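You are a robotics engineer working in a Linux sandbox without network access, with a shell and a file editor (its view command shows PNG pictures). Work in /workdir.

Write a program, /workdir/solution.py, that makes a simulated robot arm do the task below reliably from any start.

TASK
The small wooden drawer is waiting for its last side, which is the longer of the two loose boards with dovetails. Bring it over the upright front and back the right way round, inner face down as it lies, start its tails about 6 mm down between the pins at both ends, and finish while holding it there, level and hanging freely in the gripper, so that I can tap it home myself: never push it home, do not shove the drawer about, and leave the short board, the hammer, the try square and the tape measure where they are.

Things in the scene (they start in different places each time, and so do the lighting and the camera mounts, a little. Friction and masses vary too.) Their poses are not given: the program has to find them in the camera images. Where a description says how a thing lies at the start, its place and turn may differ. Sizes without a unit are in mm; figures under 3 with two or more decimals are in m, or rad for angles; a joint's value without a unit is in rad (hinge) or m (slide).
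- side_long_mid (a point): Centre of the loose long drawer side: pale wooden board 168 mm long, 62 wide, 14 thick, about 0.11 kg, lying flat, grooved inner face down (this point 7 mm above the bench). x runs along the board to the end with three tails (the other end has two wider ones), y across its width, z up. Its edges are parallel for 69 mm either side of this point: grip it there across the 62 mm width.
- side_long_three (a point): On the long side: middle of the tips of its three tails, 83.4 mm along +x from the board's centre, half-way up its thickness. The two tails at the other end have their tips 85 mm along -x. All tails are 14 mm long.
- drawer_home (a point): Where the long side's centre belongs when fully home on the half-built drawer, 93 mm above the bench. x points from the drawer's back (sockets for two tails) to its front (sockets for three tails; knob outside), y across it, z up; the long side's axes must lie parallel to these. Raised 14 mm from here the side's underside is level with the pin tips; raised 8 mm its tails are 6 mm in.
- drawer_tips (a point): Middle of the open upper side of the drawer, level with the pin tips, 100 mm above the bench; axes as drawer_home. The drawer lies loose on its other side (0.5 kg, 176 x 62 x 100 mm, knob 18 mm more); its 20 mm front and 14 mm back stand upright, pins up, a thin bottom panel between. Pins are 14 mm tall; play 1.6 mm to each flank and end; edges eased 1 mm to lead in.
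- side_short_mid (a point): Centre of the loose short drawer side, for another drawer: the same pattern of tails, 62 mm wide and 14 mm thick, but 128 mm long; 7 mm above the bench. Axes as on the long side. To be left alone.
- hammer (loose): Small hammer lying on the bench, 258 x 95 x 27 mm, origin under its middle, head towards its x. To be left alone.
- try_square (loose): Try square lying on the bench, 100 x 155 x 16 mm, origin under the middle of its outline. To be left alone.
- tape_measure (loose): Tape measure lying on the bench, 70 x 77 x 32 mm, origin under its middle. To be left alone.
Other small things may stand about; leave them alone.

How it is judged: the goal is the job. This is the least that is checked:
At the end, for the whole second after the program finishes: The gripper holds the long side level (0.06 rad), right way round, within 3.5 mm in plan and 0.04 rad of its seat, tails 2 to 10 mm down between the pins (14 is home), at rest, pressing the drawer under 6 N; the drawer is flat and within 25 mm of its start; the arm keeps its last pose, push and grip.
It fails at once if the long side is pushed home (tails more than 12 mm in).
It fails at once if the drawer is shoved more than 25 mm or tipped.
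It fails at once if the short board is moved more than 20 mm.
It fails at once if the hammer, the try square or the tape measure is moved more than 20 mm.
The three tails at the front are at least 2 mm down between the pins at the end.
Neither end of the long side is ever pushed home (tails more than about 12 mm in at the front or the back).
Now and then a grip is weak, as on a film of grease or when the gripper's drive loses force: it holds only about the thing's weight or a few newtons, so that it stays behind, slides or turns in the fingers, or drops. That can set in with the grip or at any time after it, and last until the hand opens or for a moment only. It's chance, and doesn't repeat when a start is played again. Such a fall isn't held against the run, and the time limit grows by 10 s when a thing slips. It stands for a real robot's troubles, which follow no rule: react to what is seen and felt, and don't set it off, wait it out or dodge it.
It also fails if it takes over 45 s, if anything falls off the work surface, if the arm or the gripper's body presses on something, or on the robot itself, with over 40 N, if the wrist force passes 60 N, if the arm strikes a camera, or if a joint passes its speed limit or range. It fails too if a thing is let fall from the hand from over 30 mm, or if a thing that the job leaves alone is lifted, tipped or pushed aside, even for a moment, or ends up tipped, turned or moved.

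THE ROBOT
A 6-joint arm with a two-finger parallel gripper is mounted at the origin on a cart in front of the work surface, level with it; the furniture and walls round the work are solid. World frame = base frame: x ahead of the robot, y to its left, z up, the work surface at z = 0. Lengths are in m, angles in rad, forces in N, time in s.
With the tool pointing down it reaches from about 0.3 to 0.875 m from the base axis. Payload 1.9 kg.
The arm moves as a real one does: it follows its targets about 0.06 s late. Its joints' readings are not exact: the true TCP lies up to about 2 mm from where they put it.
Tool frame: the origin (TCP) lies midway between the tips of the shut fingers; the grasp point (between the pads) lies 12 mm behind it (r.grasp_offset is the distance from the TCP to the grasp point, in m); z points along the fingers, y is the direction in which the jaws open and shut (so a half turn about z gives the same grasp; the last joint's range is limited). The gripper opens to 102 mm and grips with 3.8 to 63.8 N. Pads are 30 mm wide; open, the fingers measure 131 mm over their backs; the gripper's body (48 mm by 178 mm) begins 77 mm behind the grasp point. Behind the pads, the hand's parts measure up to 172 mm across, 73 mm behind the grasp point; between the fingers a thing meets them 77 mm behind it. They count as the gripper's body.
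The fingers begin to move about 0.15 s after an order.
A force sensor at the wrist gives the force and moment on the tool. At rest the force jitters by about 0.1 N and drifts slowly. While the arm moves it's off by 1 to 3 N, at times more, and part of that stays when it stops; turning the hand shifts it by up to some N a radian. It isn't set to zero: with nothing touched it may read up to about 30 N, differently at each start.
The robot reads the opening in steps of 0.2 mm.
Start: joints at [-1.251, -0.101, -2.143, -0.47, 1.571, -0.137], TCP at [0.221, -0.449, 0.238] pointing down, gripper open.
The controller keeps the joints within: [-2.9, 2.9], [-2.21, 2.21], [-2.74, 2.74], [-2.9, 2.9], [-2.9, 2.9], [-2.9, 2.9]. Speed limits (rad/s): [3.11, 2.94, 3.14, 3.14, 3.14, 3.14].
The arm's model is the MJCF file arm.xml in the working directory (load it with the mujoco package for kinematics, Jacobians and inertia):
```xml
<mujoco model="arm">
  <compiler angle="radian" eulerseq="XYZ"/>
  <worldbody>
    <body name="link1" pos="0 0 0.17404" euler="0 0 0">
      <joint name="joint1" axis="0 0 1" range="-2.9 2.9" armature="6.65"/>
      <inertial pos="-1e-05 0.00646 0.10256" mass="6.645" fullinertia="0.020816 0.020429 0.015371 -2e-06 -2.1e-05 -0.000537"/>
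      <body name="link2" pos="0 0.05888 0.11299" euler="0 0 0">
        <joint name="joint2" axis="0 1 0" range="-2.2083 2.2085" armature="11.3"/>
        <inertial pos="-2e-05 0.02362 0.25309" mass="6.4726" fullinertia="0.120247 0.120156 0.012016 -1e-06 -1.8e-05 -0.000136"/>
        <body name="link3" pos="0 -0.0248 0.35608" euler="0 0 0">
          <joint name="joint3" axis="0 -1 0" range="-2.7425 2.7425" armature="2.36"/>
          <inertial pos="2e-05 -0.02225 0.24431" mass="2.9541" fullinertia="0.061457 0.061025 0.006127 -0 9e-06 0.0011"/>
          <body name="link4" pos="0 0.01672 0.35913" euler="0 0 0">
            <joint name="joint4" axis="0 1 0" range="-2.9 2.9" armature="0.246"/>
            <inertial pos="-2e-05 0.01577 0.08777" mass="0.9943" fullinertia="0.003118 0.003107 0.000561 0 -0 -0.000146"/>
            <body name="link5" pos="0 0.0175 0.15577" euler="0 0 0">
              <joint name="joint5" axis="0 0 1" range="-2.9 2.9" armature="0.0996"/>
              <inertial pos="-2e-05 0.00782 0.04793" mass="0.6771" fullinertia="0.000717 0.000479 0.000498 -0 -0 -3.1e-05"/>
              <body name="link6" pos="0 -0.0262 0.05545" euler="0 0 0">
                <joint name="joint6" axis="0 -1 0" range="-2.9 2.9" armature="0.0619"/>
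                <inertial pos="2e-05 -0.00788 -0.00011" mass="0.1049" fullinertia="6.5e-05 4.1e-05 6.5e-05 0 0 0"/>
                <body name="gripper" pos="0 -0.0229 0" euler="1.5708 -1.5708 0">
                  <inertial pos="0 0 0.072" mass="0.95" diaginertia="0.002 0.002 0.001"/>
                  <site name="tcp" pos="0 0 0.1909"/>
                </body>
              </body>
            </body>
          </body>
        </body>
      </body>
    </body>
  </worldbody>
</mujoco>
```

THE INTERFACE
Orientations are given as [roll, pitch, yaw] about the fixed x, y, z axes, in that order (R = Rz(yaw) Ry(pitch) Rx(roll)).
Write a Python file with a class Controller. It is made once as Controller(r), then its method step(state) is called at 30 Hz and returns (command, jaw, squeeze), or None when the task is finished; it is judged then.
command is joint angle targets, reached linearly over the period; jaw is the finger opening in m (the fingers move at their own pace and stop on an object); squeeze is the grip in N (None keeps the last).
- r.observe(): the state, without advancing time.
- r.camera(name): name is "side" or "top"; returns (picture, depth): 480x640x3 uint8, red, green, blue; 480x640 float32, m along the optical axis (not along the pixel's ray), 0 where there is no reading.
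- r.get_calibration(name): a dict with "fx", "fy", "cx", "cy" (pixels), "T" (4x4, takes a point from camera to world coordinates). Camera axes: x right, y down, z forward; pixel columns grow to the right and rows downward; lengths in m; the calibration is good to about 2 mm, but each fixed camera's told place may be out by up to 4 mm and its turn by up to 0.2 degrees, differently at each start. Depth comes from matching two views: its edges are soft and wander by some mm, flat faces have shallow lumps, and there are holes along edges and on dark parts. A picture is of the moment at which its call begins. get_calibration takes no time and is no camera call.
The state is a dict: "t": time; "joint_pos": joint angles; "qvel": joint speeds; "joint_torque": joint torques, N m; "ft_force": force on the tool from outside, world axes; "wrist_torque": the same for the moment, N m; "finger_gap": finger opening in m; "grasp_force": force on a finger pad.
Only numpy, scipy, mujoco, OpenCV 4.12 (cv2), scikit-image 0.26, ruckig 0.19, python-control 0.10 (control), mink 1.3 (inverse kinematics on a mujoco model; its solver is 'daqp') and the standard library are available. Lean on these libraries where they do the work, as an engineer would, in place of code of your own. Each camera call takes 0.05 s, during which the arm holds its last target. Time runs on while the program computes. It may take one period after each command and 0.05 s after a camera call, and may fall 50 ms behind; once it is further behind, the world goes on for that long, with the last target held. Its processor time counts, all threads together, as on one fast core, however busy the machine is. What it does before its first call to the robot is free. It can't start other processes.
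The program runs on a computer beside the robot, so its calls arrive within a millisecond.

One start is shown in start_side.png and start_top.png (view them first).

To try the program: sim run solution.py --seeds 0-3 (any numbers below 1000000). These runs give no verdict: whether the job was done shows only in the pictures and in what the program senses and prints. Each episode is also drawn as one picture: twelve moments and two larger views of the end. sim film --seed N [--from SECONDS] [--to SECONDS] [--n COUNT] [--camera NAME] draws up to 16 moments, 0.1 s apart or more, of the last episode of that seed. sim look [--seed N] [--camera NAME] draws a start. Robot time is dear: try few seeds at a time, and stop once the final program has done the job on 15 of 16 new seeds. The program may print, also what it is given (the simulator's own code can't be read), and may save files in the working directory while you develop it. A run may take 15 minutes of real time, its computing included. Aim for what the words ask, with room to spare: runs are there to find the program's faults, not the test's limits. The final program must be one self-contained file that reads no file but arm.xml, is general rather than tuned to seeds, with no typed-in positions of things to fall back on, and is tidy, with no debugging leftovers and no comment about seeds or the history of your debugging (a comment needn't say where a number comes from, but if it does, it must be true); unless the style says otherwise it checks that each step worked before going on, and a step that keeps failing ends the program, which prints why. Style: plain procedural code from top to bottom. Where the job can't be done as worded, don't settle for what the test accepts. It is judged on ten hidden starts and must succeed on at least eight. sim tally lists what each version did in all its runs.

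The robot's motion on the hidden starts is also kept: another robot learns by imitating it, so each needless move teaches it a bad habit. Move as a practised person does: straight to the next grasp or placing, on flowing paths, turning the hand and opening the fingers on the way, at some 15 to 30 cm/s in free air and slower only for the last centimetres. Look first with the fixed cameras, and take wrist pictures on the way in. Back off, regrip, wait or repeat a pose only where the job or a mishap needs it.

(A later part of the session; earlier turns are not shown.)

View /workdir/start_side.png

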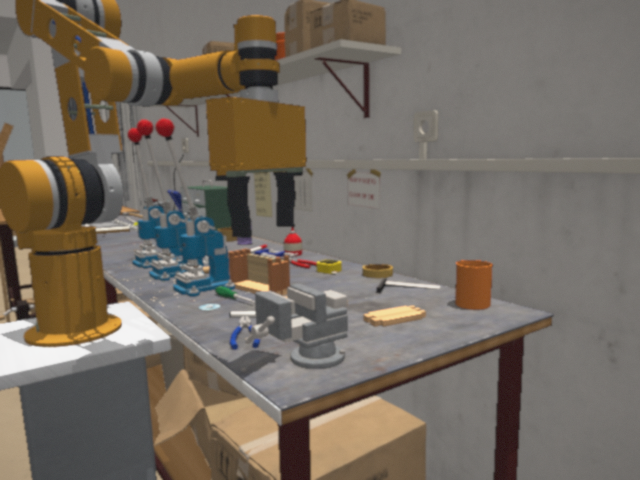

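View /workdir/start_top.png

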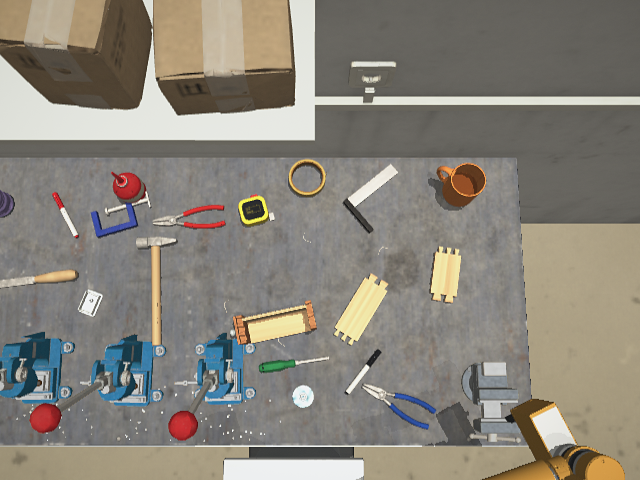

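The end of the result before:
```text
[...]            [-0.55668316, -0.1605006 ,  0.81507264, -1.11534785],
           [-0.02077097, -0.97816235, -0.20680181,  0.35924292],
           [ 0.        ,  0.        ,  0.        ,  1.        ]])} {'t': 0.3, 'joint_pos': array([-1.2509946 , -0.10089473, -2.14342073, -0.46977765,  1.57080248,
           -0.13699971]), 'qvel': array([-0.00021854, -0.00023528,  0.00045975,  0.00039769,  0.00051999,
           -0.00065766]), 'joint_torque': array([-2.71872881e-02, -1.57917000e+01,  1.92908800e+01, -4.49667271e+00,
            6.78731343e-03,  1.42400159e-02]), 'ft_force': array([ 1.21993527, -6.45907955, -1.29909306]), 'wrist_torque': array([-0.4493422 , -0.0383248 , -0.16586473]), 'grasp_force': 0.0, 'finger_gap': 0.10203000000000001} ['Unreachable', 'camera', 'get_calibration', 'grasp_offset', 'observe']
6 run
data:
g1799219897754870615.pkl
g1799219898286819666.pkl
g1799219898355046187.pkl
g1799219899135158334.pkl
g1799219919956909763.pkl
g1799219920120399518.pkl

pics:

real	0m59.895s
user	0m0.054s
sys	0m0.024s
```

```bash
cd /workdir; cat > v.py <<'E'
import pickle,glob,cv2,numpy as np
fs=sorted(glob.glob('data/g*.pkl'))
D=[pickle.load(open(f,'rb')) for f in fs]
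def cloud(dep,c):
    v,u=np.mgrid[:480,:640]
    P=np.stack([(u-c['cx'])/c['fx']*dep,(v-c['cy'])/c['fy']*dep,dep],-1)
    return P@c['T'][:3,:3].T+c['T'][:3,3]
def save(n,im): cv2.imwrite(n,im[...,::-1])
if __name__=='__main__':
    t=[cv2.resize(d['top'][0][0][150:450,140:540],None,fx=1.6,fy=1.6,interpolation=cv2.INTER_CUBIC) for d in D]
    save('a.png',np.vstack([np.hstack(t[:3]),np.hstack(t[3:6])]))
    t=[cv2.resize(d['side'][0][0][180:380,170:490],None,fx=2,fy=2,interpolation=cv2.INTER_CUBIC) for d in D]
    save('b.png',np.vstack([np.hstack(t[:3]),np.hstack(t[3:6])]))
    t=[]
    for d in D:
        dep=d['top'][0][1];z=cloud(dep,d['top_cal'])[...,2]
        im=cv2.applyColorMap(np.clip((z+.01)/.12*255,0,255).astype(np.uint8),cv2.COLORMAP_TURBO)[...,::-1].copy();im[dep==0]=0
        t.append(cv2.resize(im[150:450,140:540],None,fx=1.6,fy=1.6,interpolation=cv2.INTER_NEAREST))
    save('c.png',np.vstack([np.hstack(t[:3]),np.hstack(t[3:6])]))
E
python v.py
```

View /workdir/a.png

View /workdir/b.png

View /workdir/c.png

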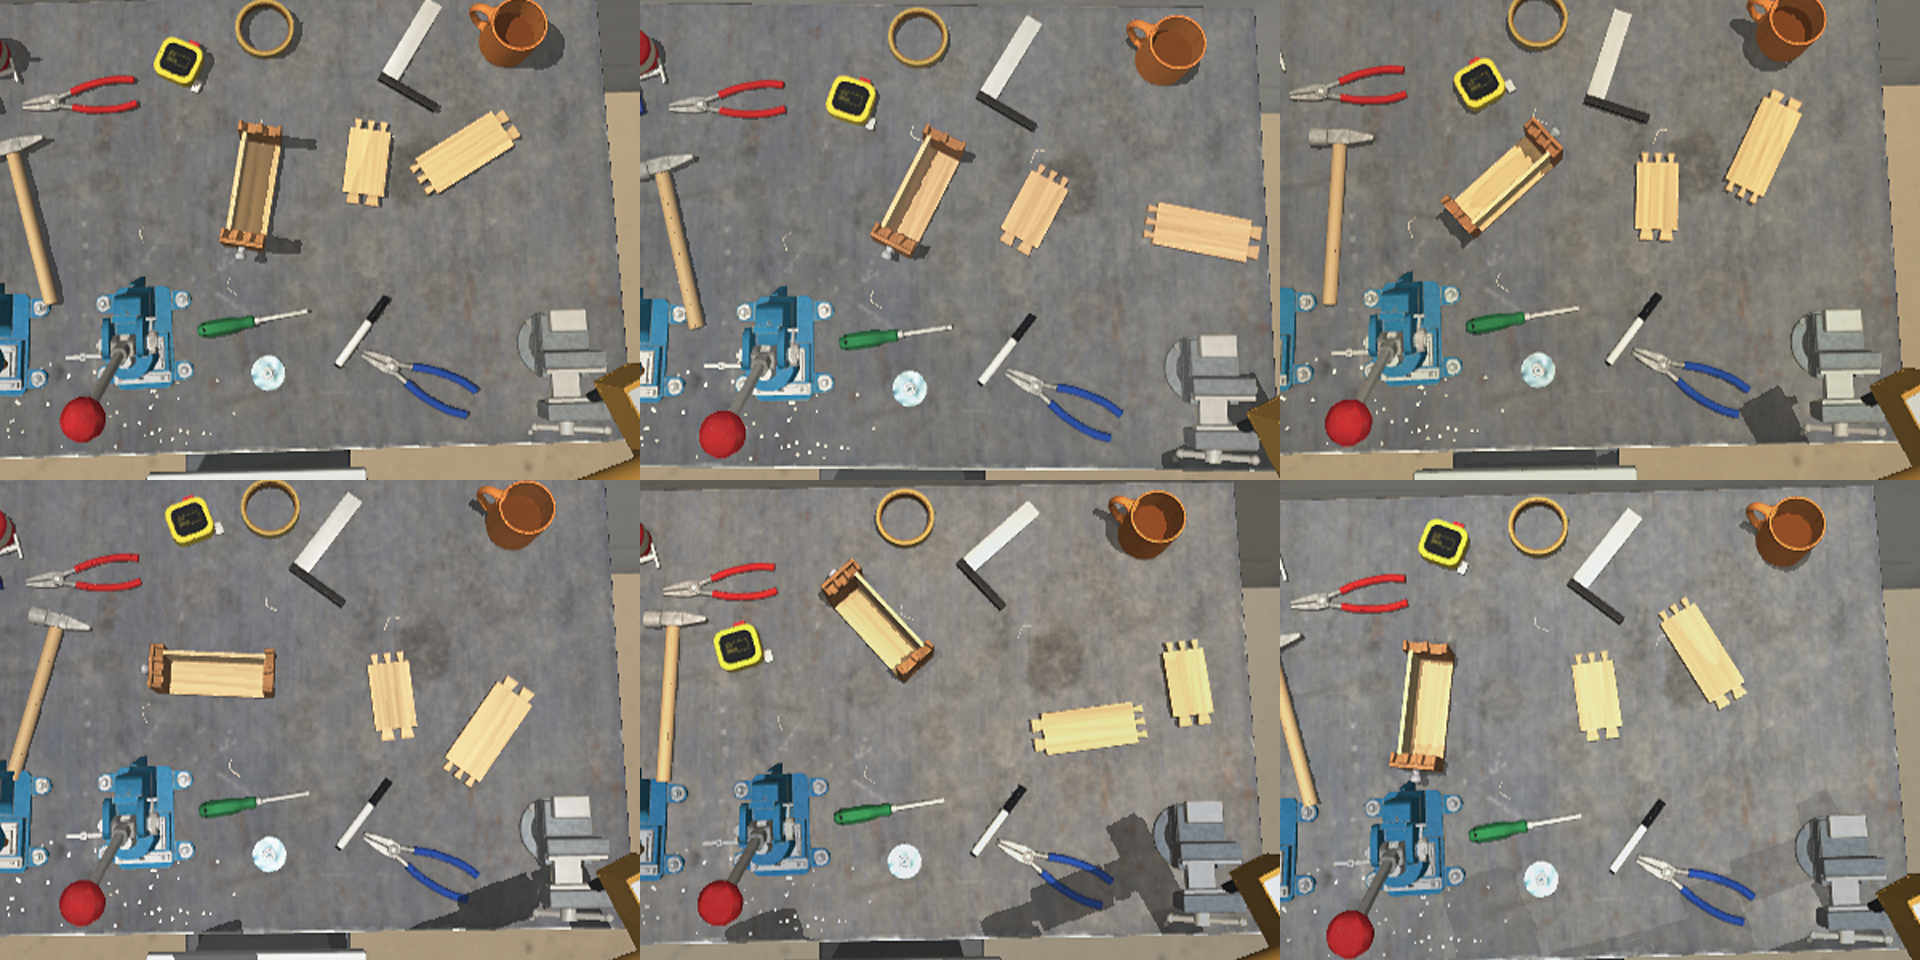

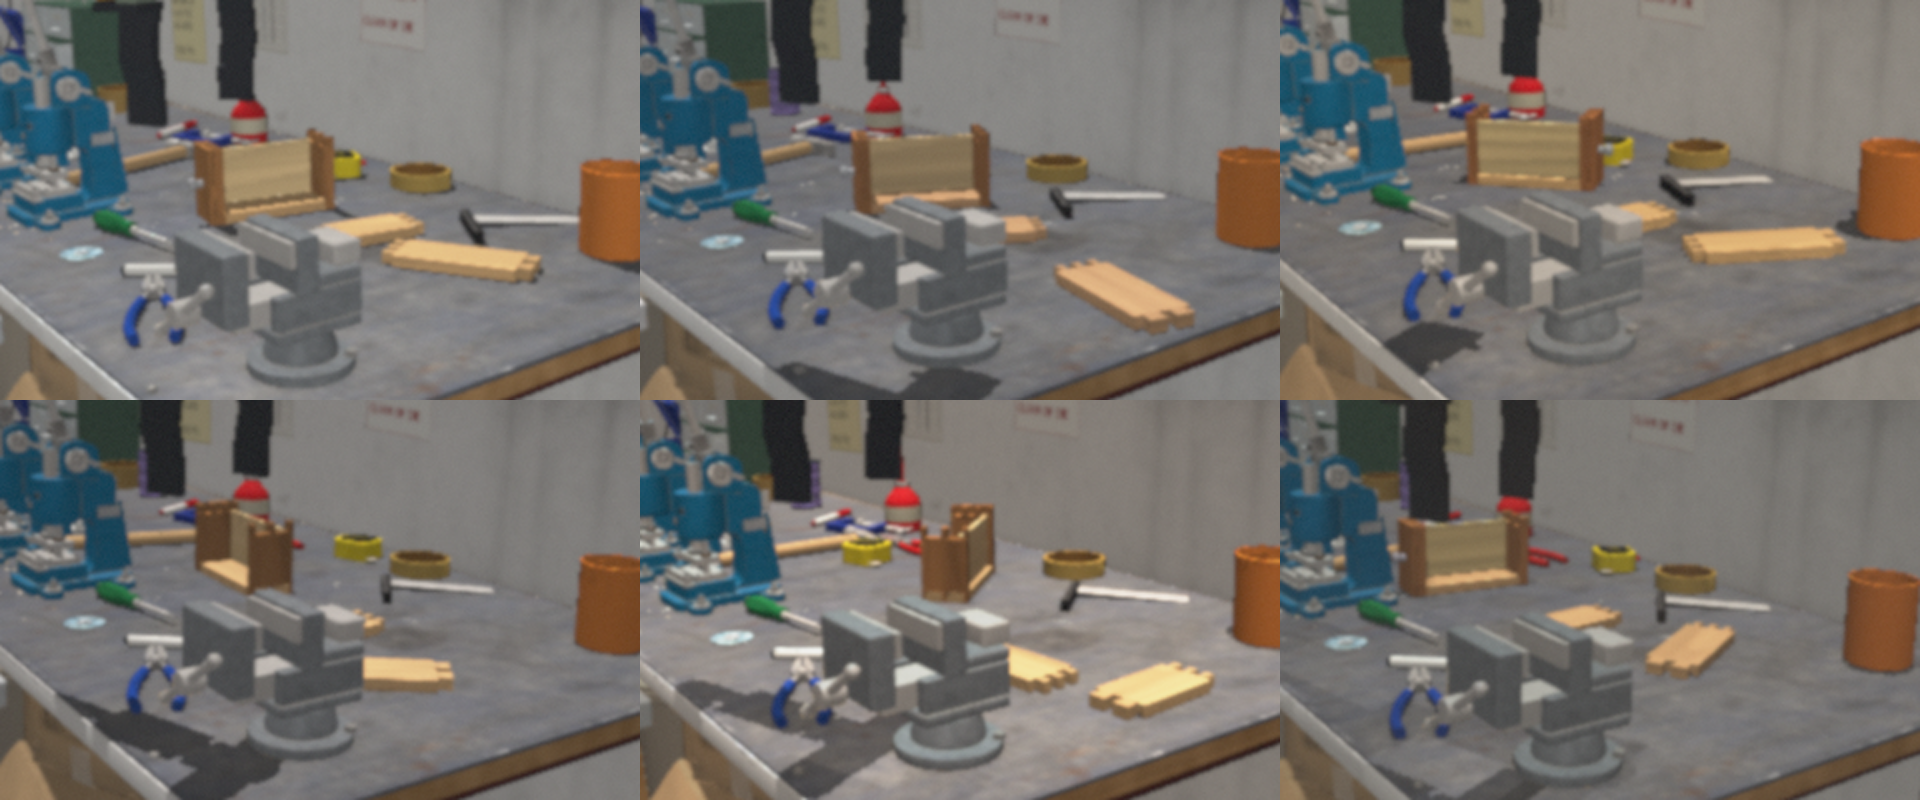

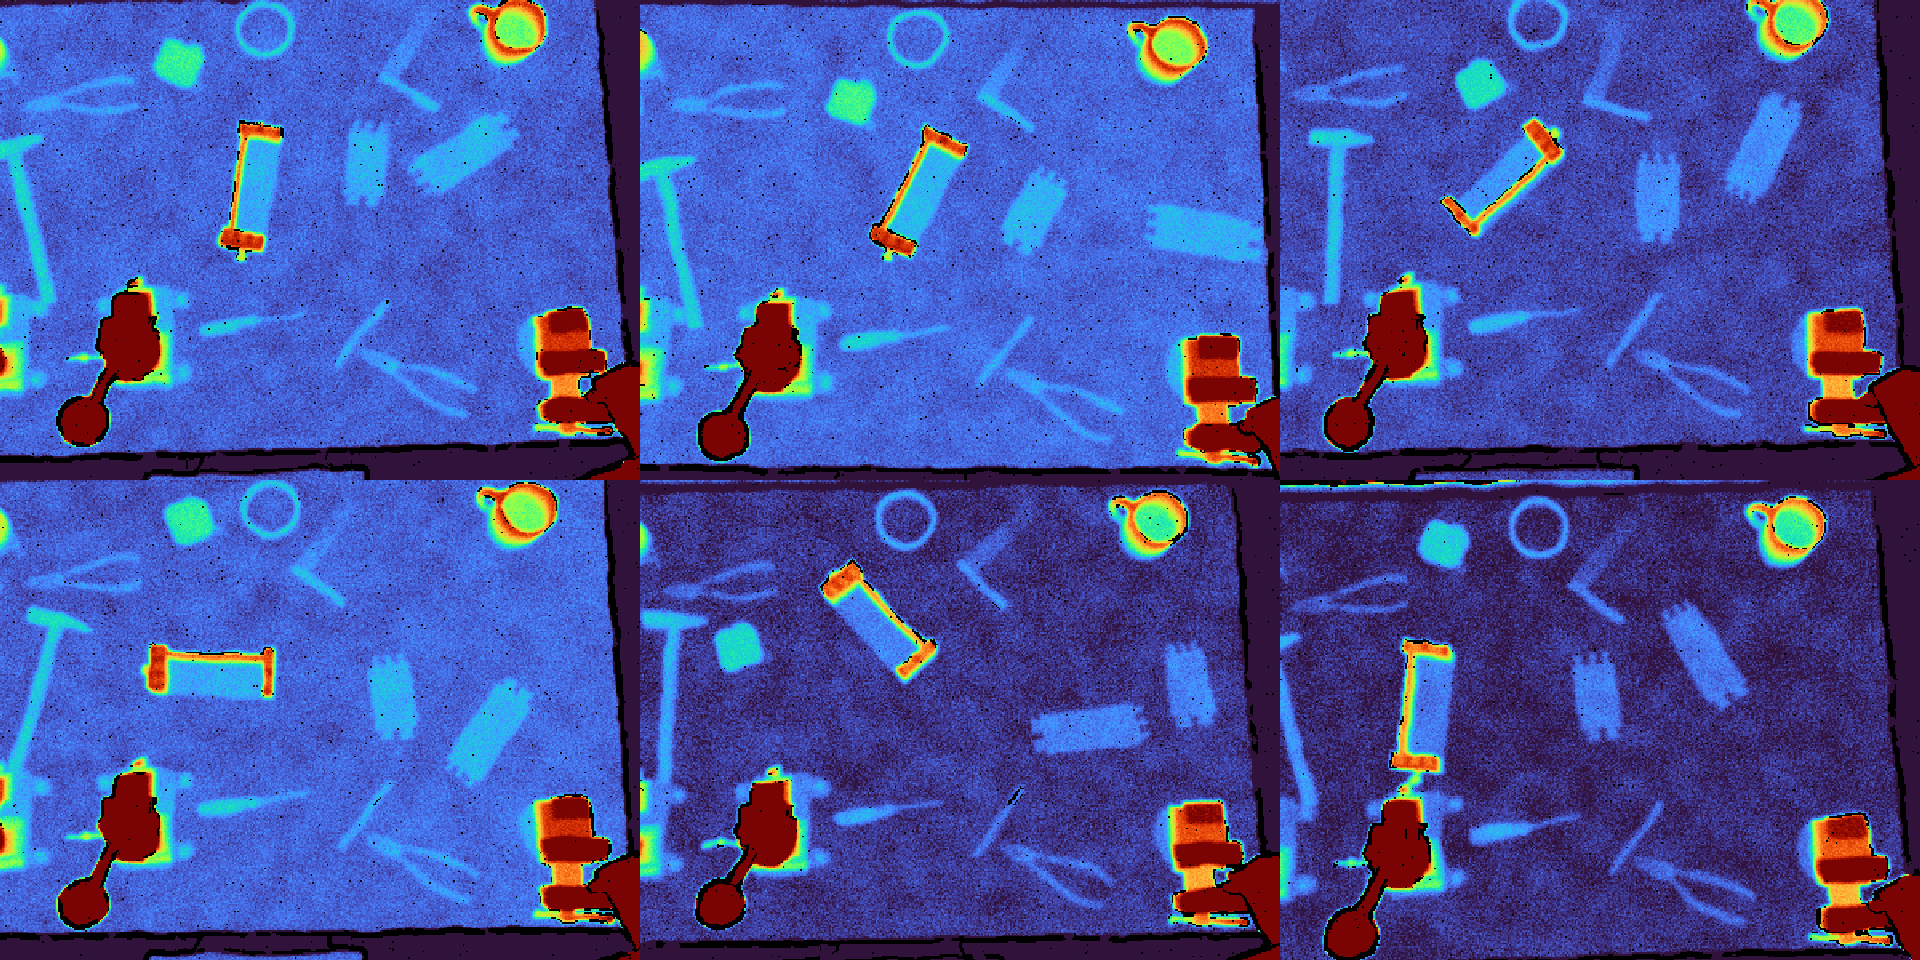

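```bash
cd /workdir; cat > v2.py <<'E'
from v import *
def proj(P,c):
    Q=(P-c['T'][:3,3])@c['T'][:3,:3]
    return np.stack([Q[...,0]/Q[...,2]*c['fx']+c['cx'],Q[...,1]/Q[...,2]*c['fy']+c['cy']],-1)
def rect(im,c,xy,yaw,z,hx=.11,hy=.06,res=.00025):
    a,b=np.meshgrid(np.arange(-hx,hx,res),np.arange(hy,-hy,-res))
    P=np.stack([xy[0]+a*np.cos(yaw)-b*np.sin(yaw),xy[1]+a*np.sin(yaw)+b*np.cos(yaw),a*0+z],-1)
    uv=proj(P,c).astype(np.float32)
    return cv2.remap(im,uv[...,0],uv[...,1],cv2.INTER_CUBIC)
if __name__=='__main__':
  A=[];B=[]
  for d in D:
    c=d['top_cal'];im=np.mean([x[0] for x in d['top']],0).astype(np.uint8)
    print('noise',np.std(d['top'][0][0].astype(float)-d['top'][1][0]),np.median(np.abs(d['top'][0][1]-d['top'][1][1])))
    P=cloud(d['top'][0][1],c)
    hsv=cv2.cvtColor(im,cv2.COLOR_RGB2HSV)
    m=((hsv[...,0]>5)&(hsv[...,0]<35)&(hsv[...,1]>60)&(hsv[...,2]>60)).astype(np.uint8)
    n,l,s,ce=cv2.connectedComponentsWithStats(m)
    for i in range(1,n):
        k=(l==i)&(d['top'][0][1]>0)
        if k.sum()<900: continue
        p=P[k];med=np.median(p,0)
        if not(.4<med[0]<.75 and abs(med[1])<.45 and -.02<med[2]<.15):continue
        hi=(p[:,2]>.07).mean()
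        if hi>.1:p=p[p[:,2]>.07]
        (x,y),(w,h),a=cv2.minAreaRect(p[:,:2].astype(np.float32))
        if w<h:w,h,a=h,w,a+90
        print(np.round([x,y,w,h,a,hi],3),np.median(hsv[k],0))
        if hi>.1 and w>.15:A.append(rect(im,c,(x,y),np.radians(a),.1))
        elif .155<w<.19 and h>.05:B.append(rect(im,c,(x,y),np.radians(a),.014))
  for n,t in(('a.png',A),('b.png',B)):
    save(n,np.vstack([np.hstack(t[i:i+2]) for i in range(0,len(t)-1,2)]))
E
python v2.py
```

View /workdir/a.png

View /workdir/b.png

```text
noise 0.7674114907996963 0.002816081
[ 6.13000e-01 -3.27000e-01  1.75000e-01  6.50000e-02  1.20428e+02
  0.00000e+00] [ 20. 103. 238.]
[ 5.61000e-01 -2.00000e-03  1.82000e-01  6.10000e-02  1.69705e+02
  2.68000e-01] [ 17. 112. 150.]
[ 6.01000e-01 -1.77000e-01  1.32000e-01  6.40000e-02  1.71693e+02
  0.00000e+00] [ 20. 102. 239.]
noise 0.7438841010754639 0.0027167797
[ 5.69000e-01 -3.10000e-02  1.80000e-01  6.50000e-02  1.53366e+02
  2.83000e-01] [ 16. 103. 203.]
[ 5.52000e-01 -2.03000e-01  1.32000e-01  6.40000e-02  1.50788e+02
  0.00000e+00] [ 17. 101. 232.]
[ 0.49   0.319  0.235  0.023 14.787  0.   ] [ 17. 104. 207.]
[ 5.1900e-01 -4.4900e-01  1.7200e-01  6.5000e-02  7.8818e+01  0.0000e+00] [ 17. 100. 233.]
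noise 0.760065918304457 0.0027854443
[ 6.10000e-01 -3.58000e-01  1.77000e-01  6.60000e-02  1.53015e+02
  0.00000e+00] [ 20. 110. 237.]
[5.62000e-01 2.70000e-02 1.78000e-01 6.50000e-02 1.31859e+02 2.68000e-01] [ 20. 111. 231.]
[5.0400e-01 2.7900e-01 2.3600e-01 2.4000e-02 1.7713e+02 0.0000e+00] [ 17. 113. 206.]
[ 5.37000e-01 -1.96000e-01  1.32000e-01  6.40000e-02  1.76391e+02
  0.00000e+00] [ 20. 111. 235.]
noise 0.7544606119332786 0.0028083324
[5.5300e-01 5.6000e-02 1.7800e-01 6.7000e-02 8.7676e+01 2.8500e-01] [ 19.  95. 231.]
[ 0.519 -0.211  0.131  0.064  4.97   0.   ] [ 20.  94. 236.]
[ 4.65000e-01 -3.53000e-01  1.72000e-01  6.40000e-02  1.43082e+02
  0.00000e+00] [ 21.  87. 242.]
noise 0.7729945619100409 0.002818346
[6.400e-01 1.300e-02 1.830e-01 6.100e-02 4.175e+01 2.390e-01] [ 20. 100. 223.]
[ 4.7900e-01 -3.0100e-01  1.7300e-01  6.5000e-02  9.6395e+01  0.0000e+00] [ 25.  86. 232.]
noise 0.7610470735754078 0.0026869774
[ 0.607 -0.268  0.172  0.067 29.205  0.   ] [ 23.  88. 235.]
[5.34000e-01 1.43000e-01 1.78000e-01 6.50000e-02 1.73759e+02 2.09000e-01] [ 21.  91. 230.]
[ 0.512  0.343  0.235  0.024 15.463  0.   ] [ 18. 102. 225.]
[ 0.547 -0.109  0.131  0.063  5.562  0.   ] [ 27.  76. 235.]
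```

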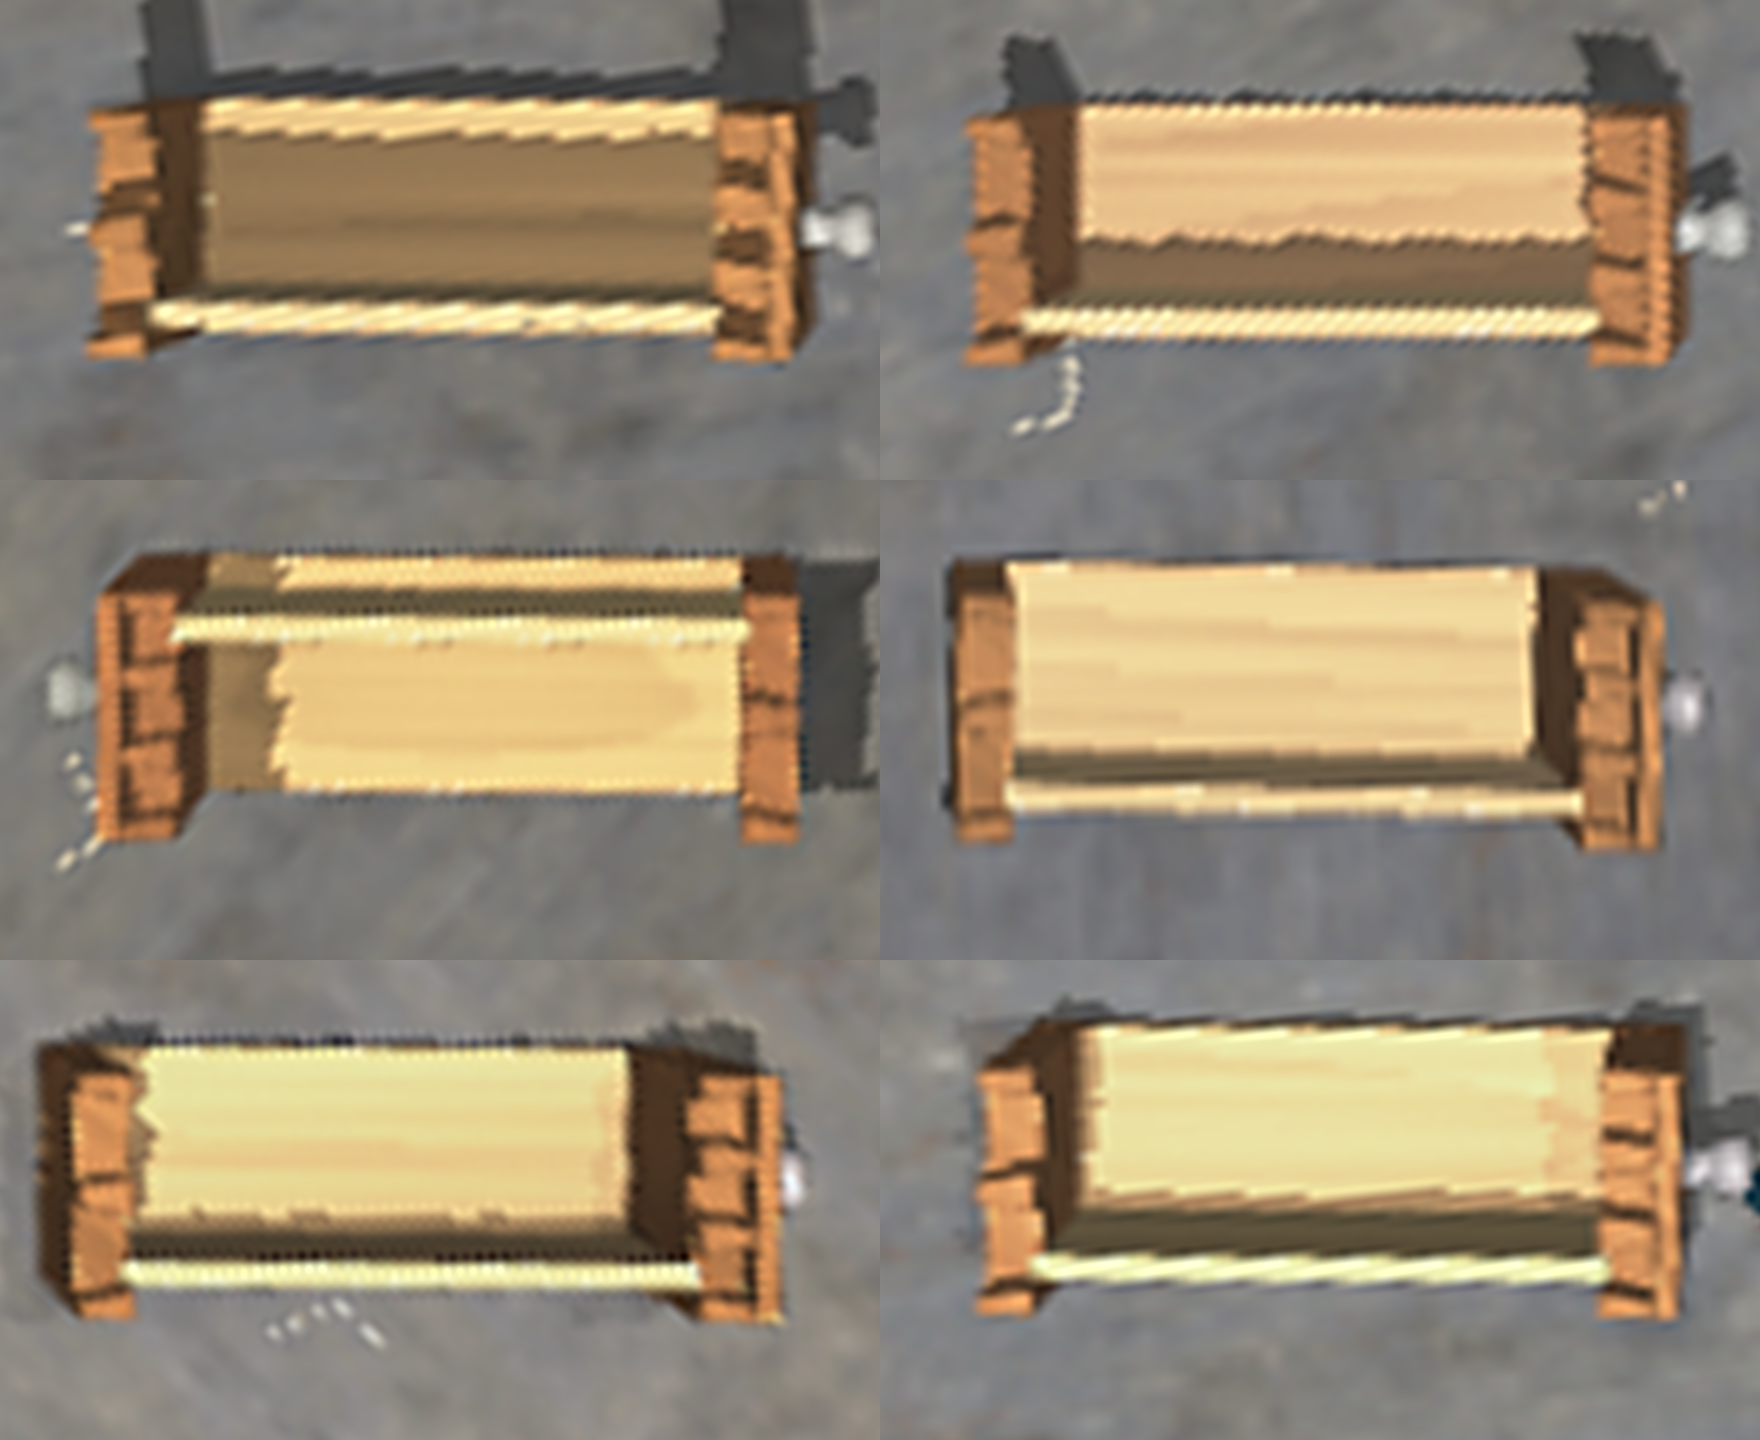

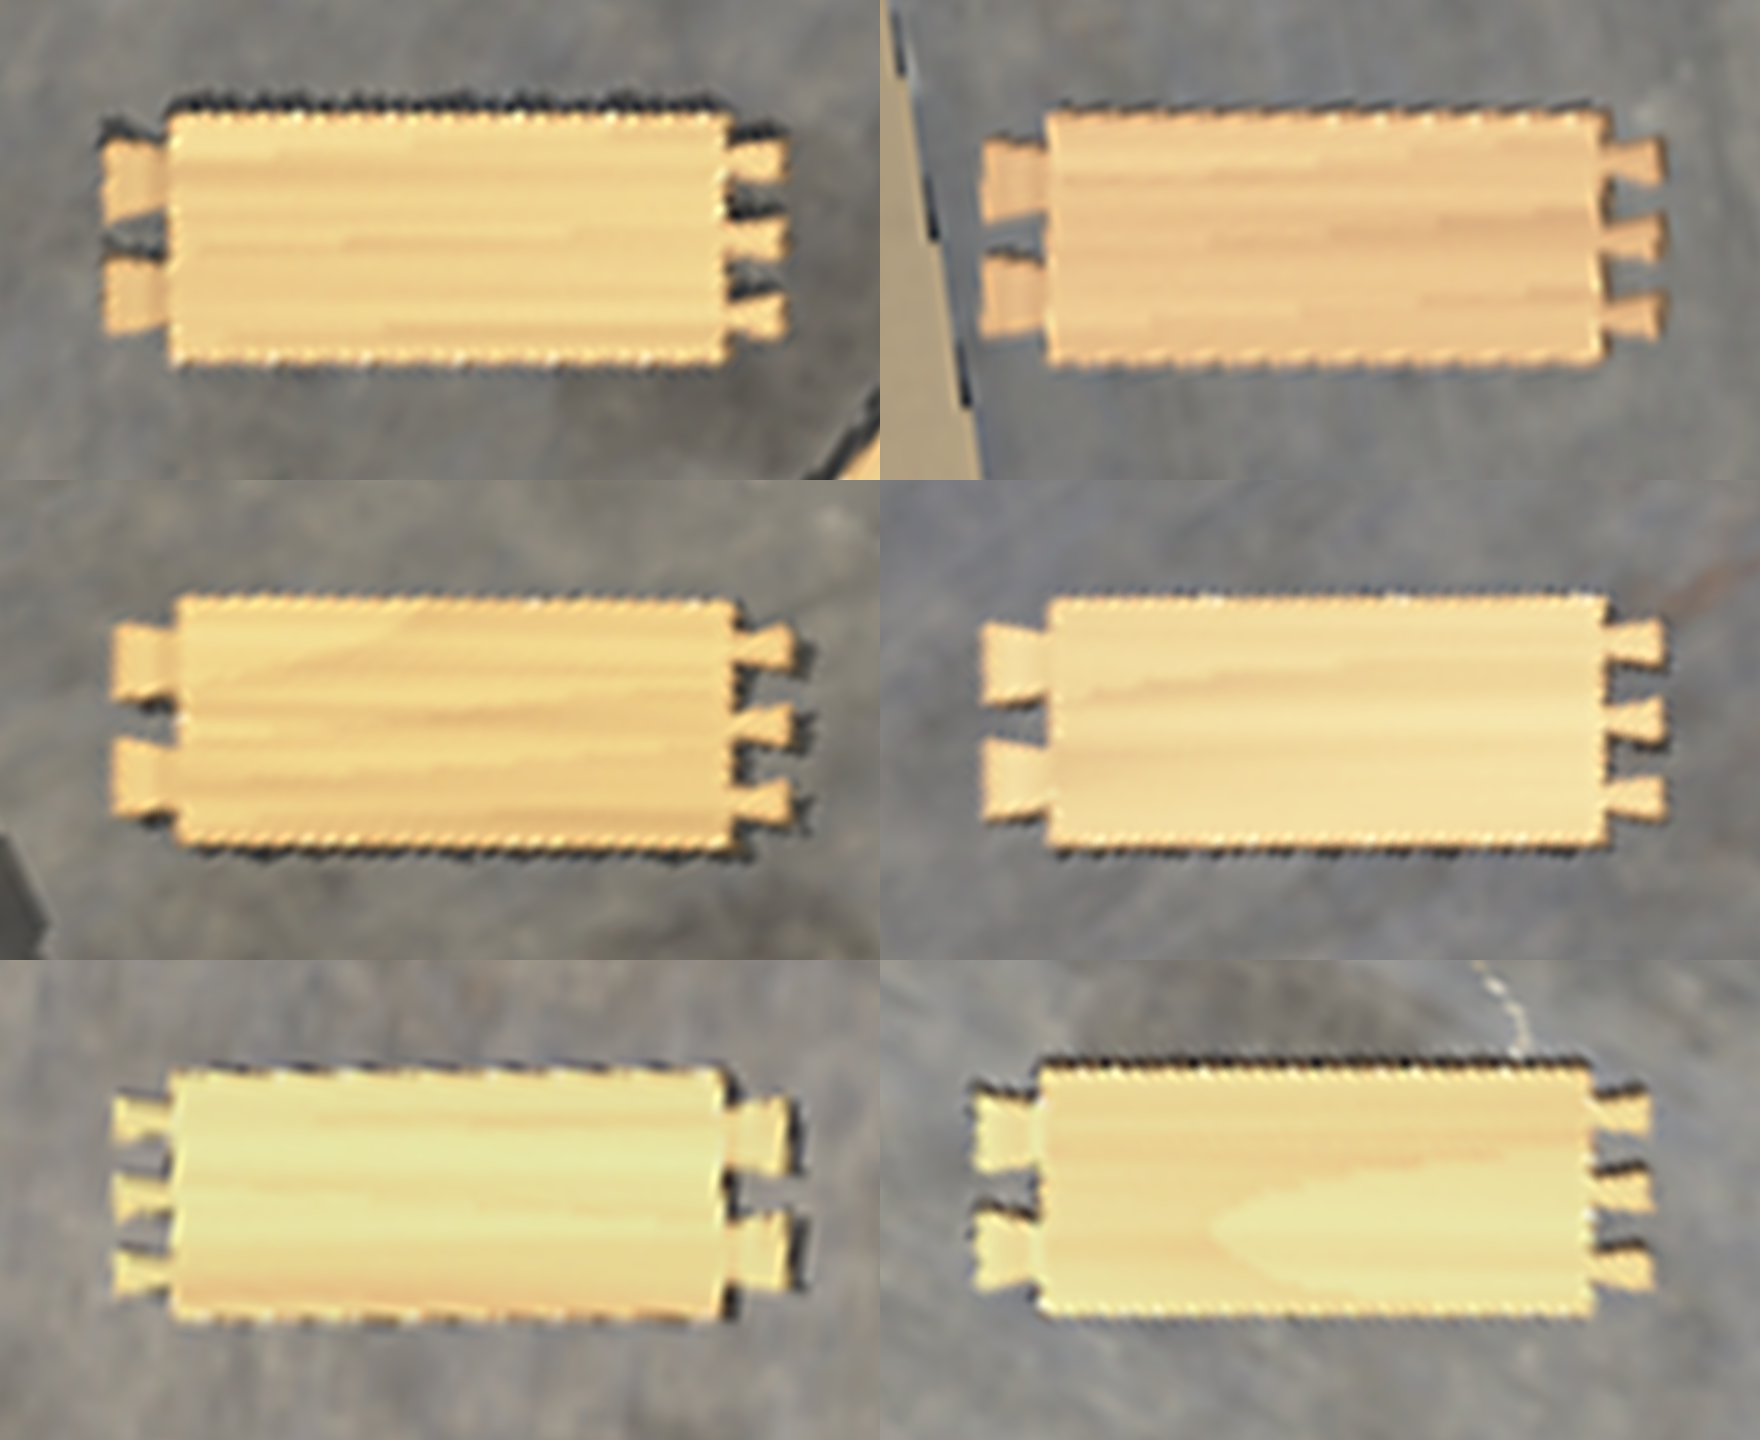

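```bash
cd /workdir; cat > v3.py <<'E'
from v import *
np.set_printoptions(linewidth=200)
im=D[3]['top'][0][0]
a=im[245:295,222:322];b=D[4]['top'][0][0][275:325,370:470]
save('a.png',cv2.resize(np.vstack([a,b]),None,fx=14,fy=14,interpolation=cv2.INTER_NEAREST))
for ch in range(3):print(b[8:20,40:60,ch])
print(b[38:48,40:60,0])
E
python v3.py
```

View /workdir/a.png

```text
[[154 155 153 149 153 158 152 145 142 138 133 131 126 132 135 135 143 149 146 143]
 [154 158 155 151 153 156 150 144 141 137 133 129 125 129 132 135 141 148 145 143]
 [151 156 157 155 153 152 149 145 140 136 131 128 127 130 132 136 141 144 143 142]
 [148 152 155 155 152 148 148 147 141 136 132 130 131 132 133 137 138 143 144 144]
 [145 149 149 152 150 147 146 148 140 137 134 133 132 135 136 137 137 140 142 145]
 [146 148 152 150 149 147 145 145 144 141 137 133 136 135 137 140 141 137 138 143]
 [146 149 152 149 148 146 145 144 143 144 140 136 137 138 142 141 140 136 137 142]
 [146 148 148 148 147 145 143 143 144 143 144 139 138 142 124 121 123 137 164 167]
 [149 150 150 150 147 143 140 133 122 140 145 163 184 185 151 156 166 184 221 220]
 [145 148 150 170 168 185 181 174 151 182 188 217 238 237 238 237 237 235 235 233]
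 [175 180 181 217 217 236 235 237 237 236 235 234 233 231 231 230 229 230 232 232]
 [234 233 233 231 232 231 231 231 232 231 230 230 230 229 230 230 230 231 232 232]]
[[148 150 147 144 147 151 146 140 139 136 128 126 123 127 129 132 138 142 141 137]
 [148 150 150 147 147 148 145 141 138 134 128 124 121 124 128 130 136 142 140 137]
 [146 151 151 149 148 147 143 141 137 131 128 125 123 125 128 130 135 138 138 135]
 [143 148 148 149 146 143 142 143 138 132 128 126 126 127 129 131 133 137 138 138]
 [142 143 145 148 146 142 142 144 137 132 131 129 129 129 131 131 133 134 137 141]
 [142 144 148 146 143 143 141 142 140 137 134 130 132 131 132 135 137 131 134 137]
 [141 145 148 143 142 142 142 140 140 139 136 133 134 135 139 137 135 131 133 138]
 [142 144 145 142 142 140 139 139 140 139 140 137 134 138 122 119 116 128 154 154]
 [144 146 148 145 141 138 138 131 120 133 137 147 171 170 127 132 139 154 197 189]
 [141 141 143 160 151 166 165 152 127 152 157 178 222 218 208 207 207 204 208 207]
 [150 149 147 188 175 210 208 207 208 205 203 200 197 194 193 192 189 192 198 196]
 [196 194 193 194 195 195 193 194 193 194 194 194 194 192 194 194 195 195 197 198]]
[[139 141 141 137 139 142 139 135 133 130 126 121 116 121 124 126 131 133 133 131]
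 [140 142 141 139 140 141 137 136 133 129 126 121 116 119 121 126 130 133 132 130]
 [139 142 143 141 140 139 136 136 133 129 124 121 118 119 120 126 129 130 131 129]
 [139 140 142 142 141 136 137 139 134 129 126 122 121 121 122 127 128 131 130 130]
 [138 139 139 140 139 134 136 140 133 129 128 124 122 124 125 127 126 127 128 130]
 [139 139 141 140 136 135 134 139 135 132 130 126 125 124 126 129 130 124 125 129]
 [136 139 140 138 136 134 134 137 135 133 131 129 127 128 132 131 129 125 125 130]
 [137 137 137 136 137 135 133 135 137 136 135 133 129 132 117 116 113 117 136 131]
 [139 140 140 139 137 137 136 129 119 126 127 130 148 139  91  97  99 110 149 132]
 [134 134 132 142 135 141 140 122  89 110 113 123 170 148 142 142 143 140 142 142]
 [121 114 108 137 122 142 141 141 142 142 139 138 135 133 133 133 132 132 135 136]
 [134 132 133 134 134 133 133 134 134 135 135 135 133 132 134 135 135 135 137 137]]
[[232 232 232 232 231 232 231 231 232 231 232 231 232 231 232 232 231 231 232 232]
 [232 232 232 231 232 232 232 232 232 232 232 232 232 232 232 232 232 232 232 232]
 [231 232 232 232 232 232 232 232 232 232 232 232 232 232 232 232 233 233 234 234]
 [232 232 232 232 233 232 232 233 232 232 233 234 234 235 235 235 230 231 226 225]
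 [232 233 233 234 235 234 235 235 235 230 226 226 221 222 222 223 198 194 160 147]
 [235 235 231 224 226 221 220 222 225 194 162 156 114 117 116 119 132 127 123 123]
 [223 225 193 148 153 115  98 122 135 132 124 126 131 134 136 135 133 129 126 121]
 [119 126 126 132 137 145 143 146 145 140 127 126 130 134 136 136 136 133 129 122]
 [137 130 130 133 139 147 147 149 145 139 129 128 131 135 136 138 140 141 137 125]
 [136 134 133 134 138 146 149 150 144 135 129 130 135 135 135 138 139 144 140 128]]
```

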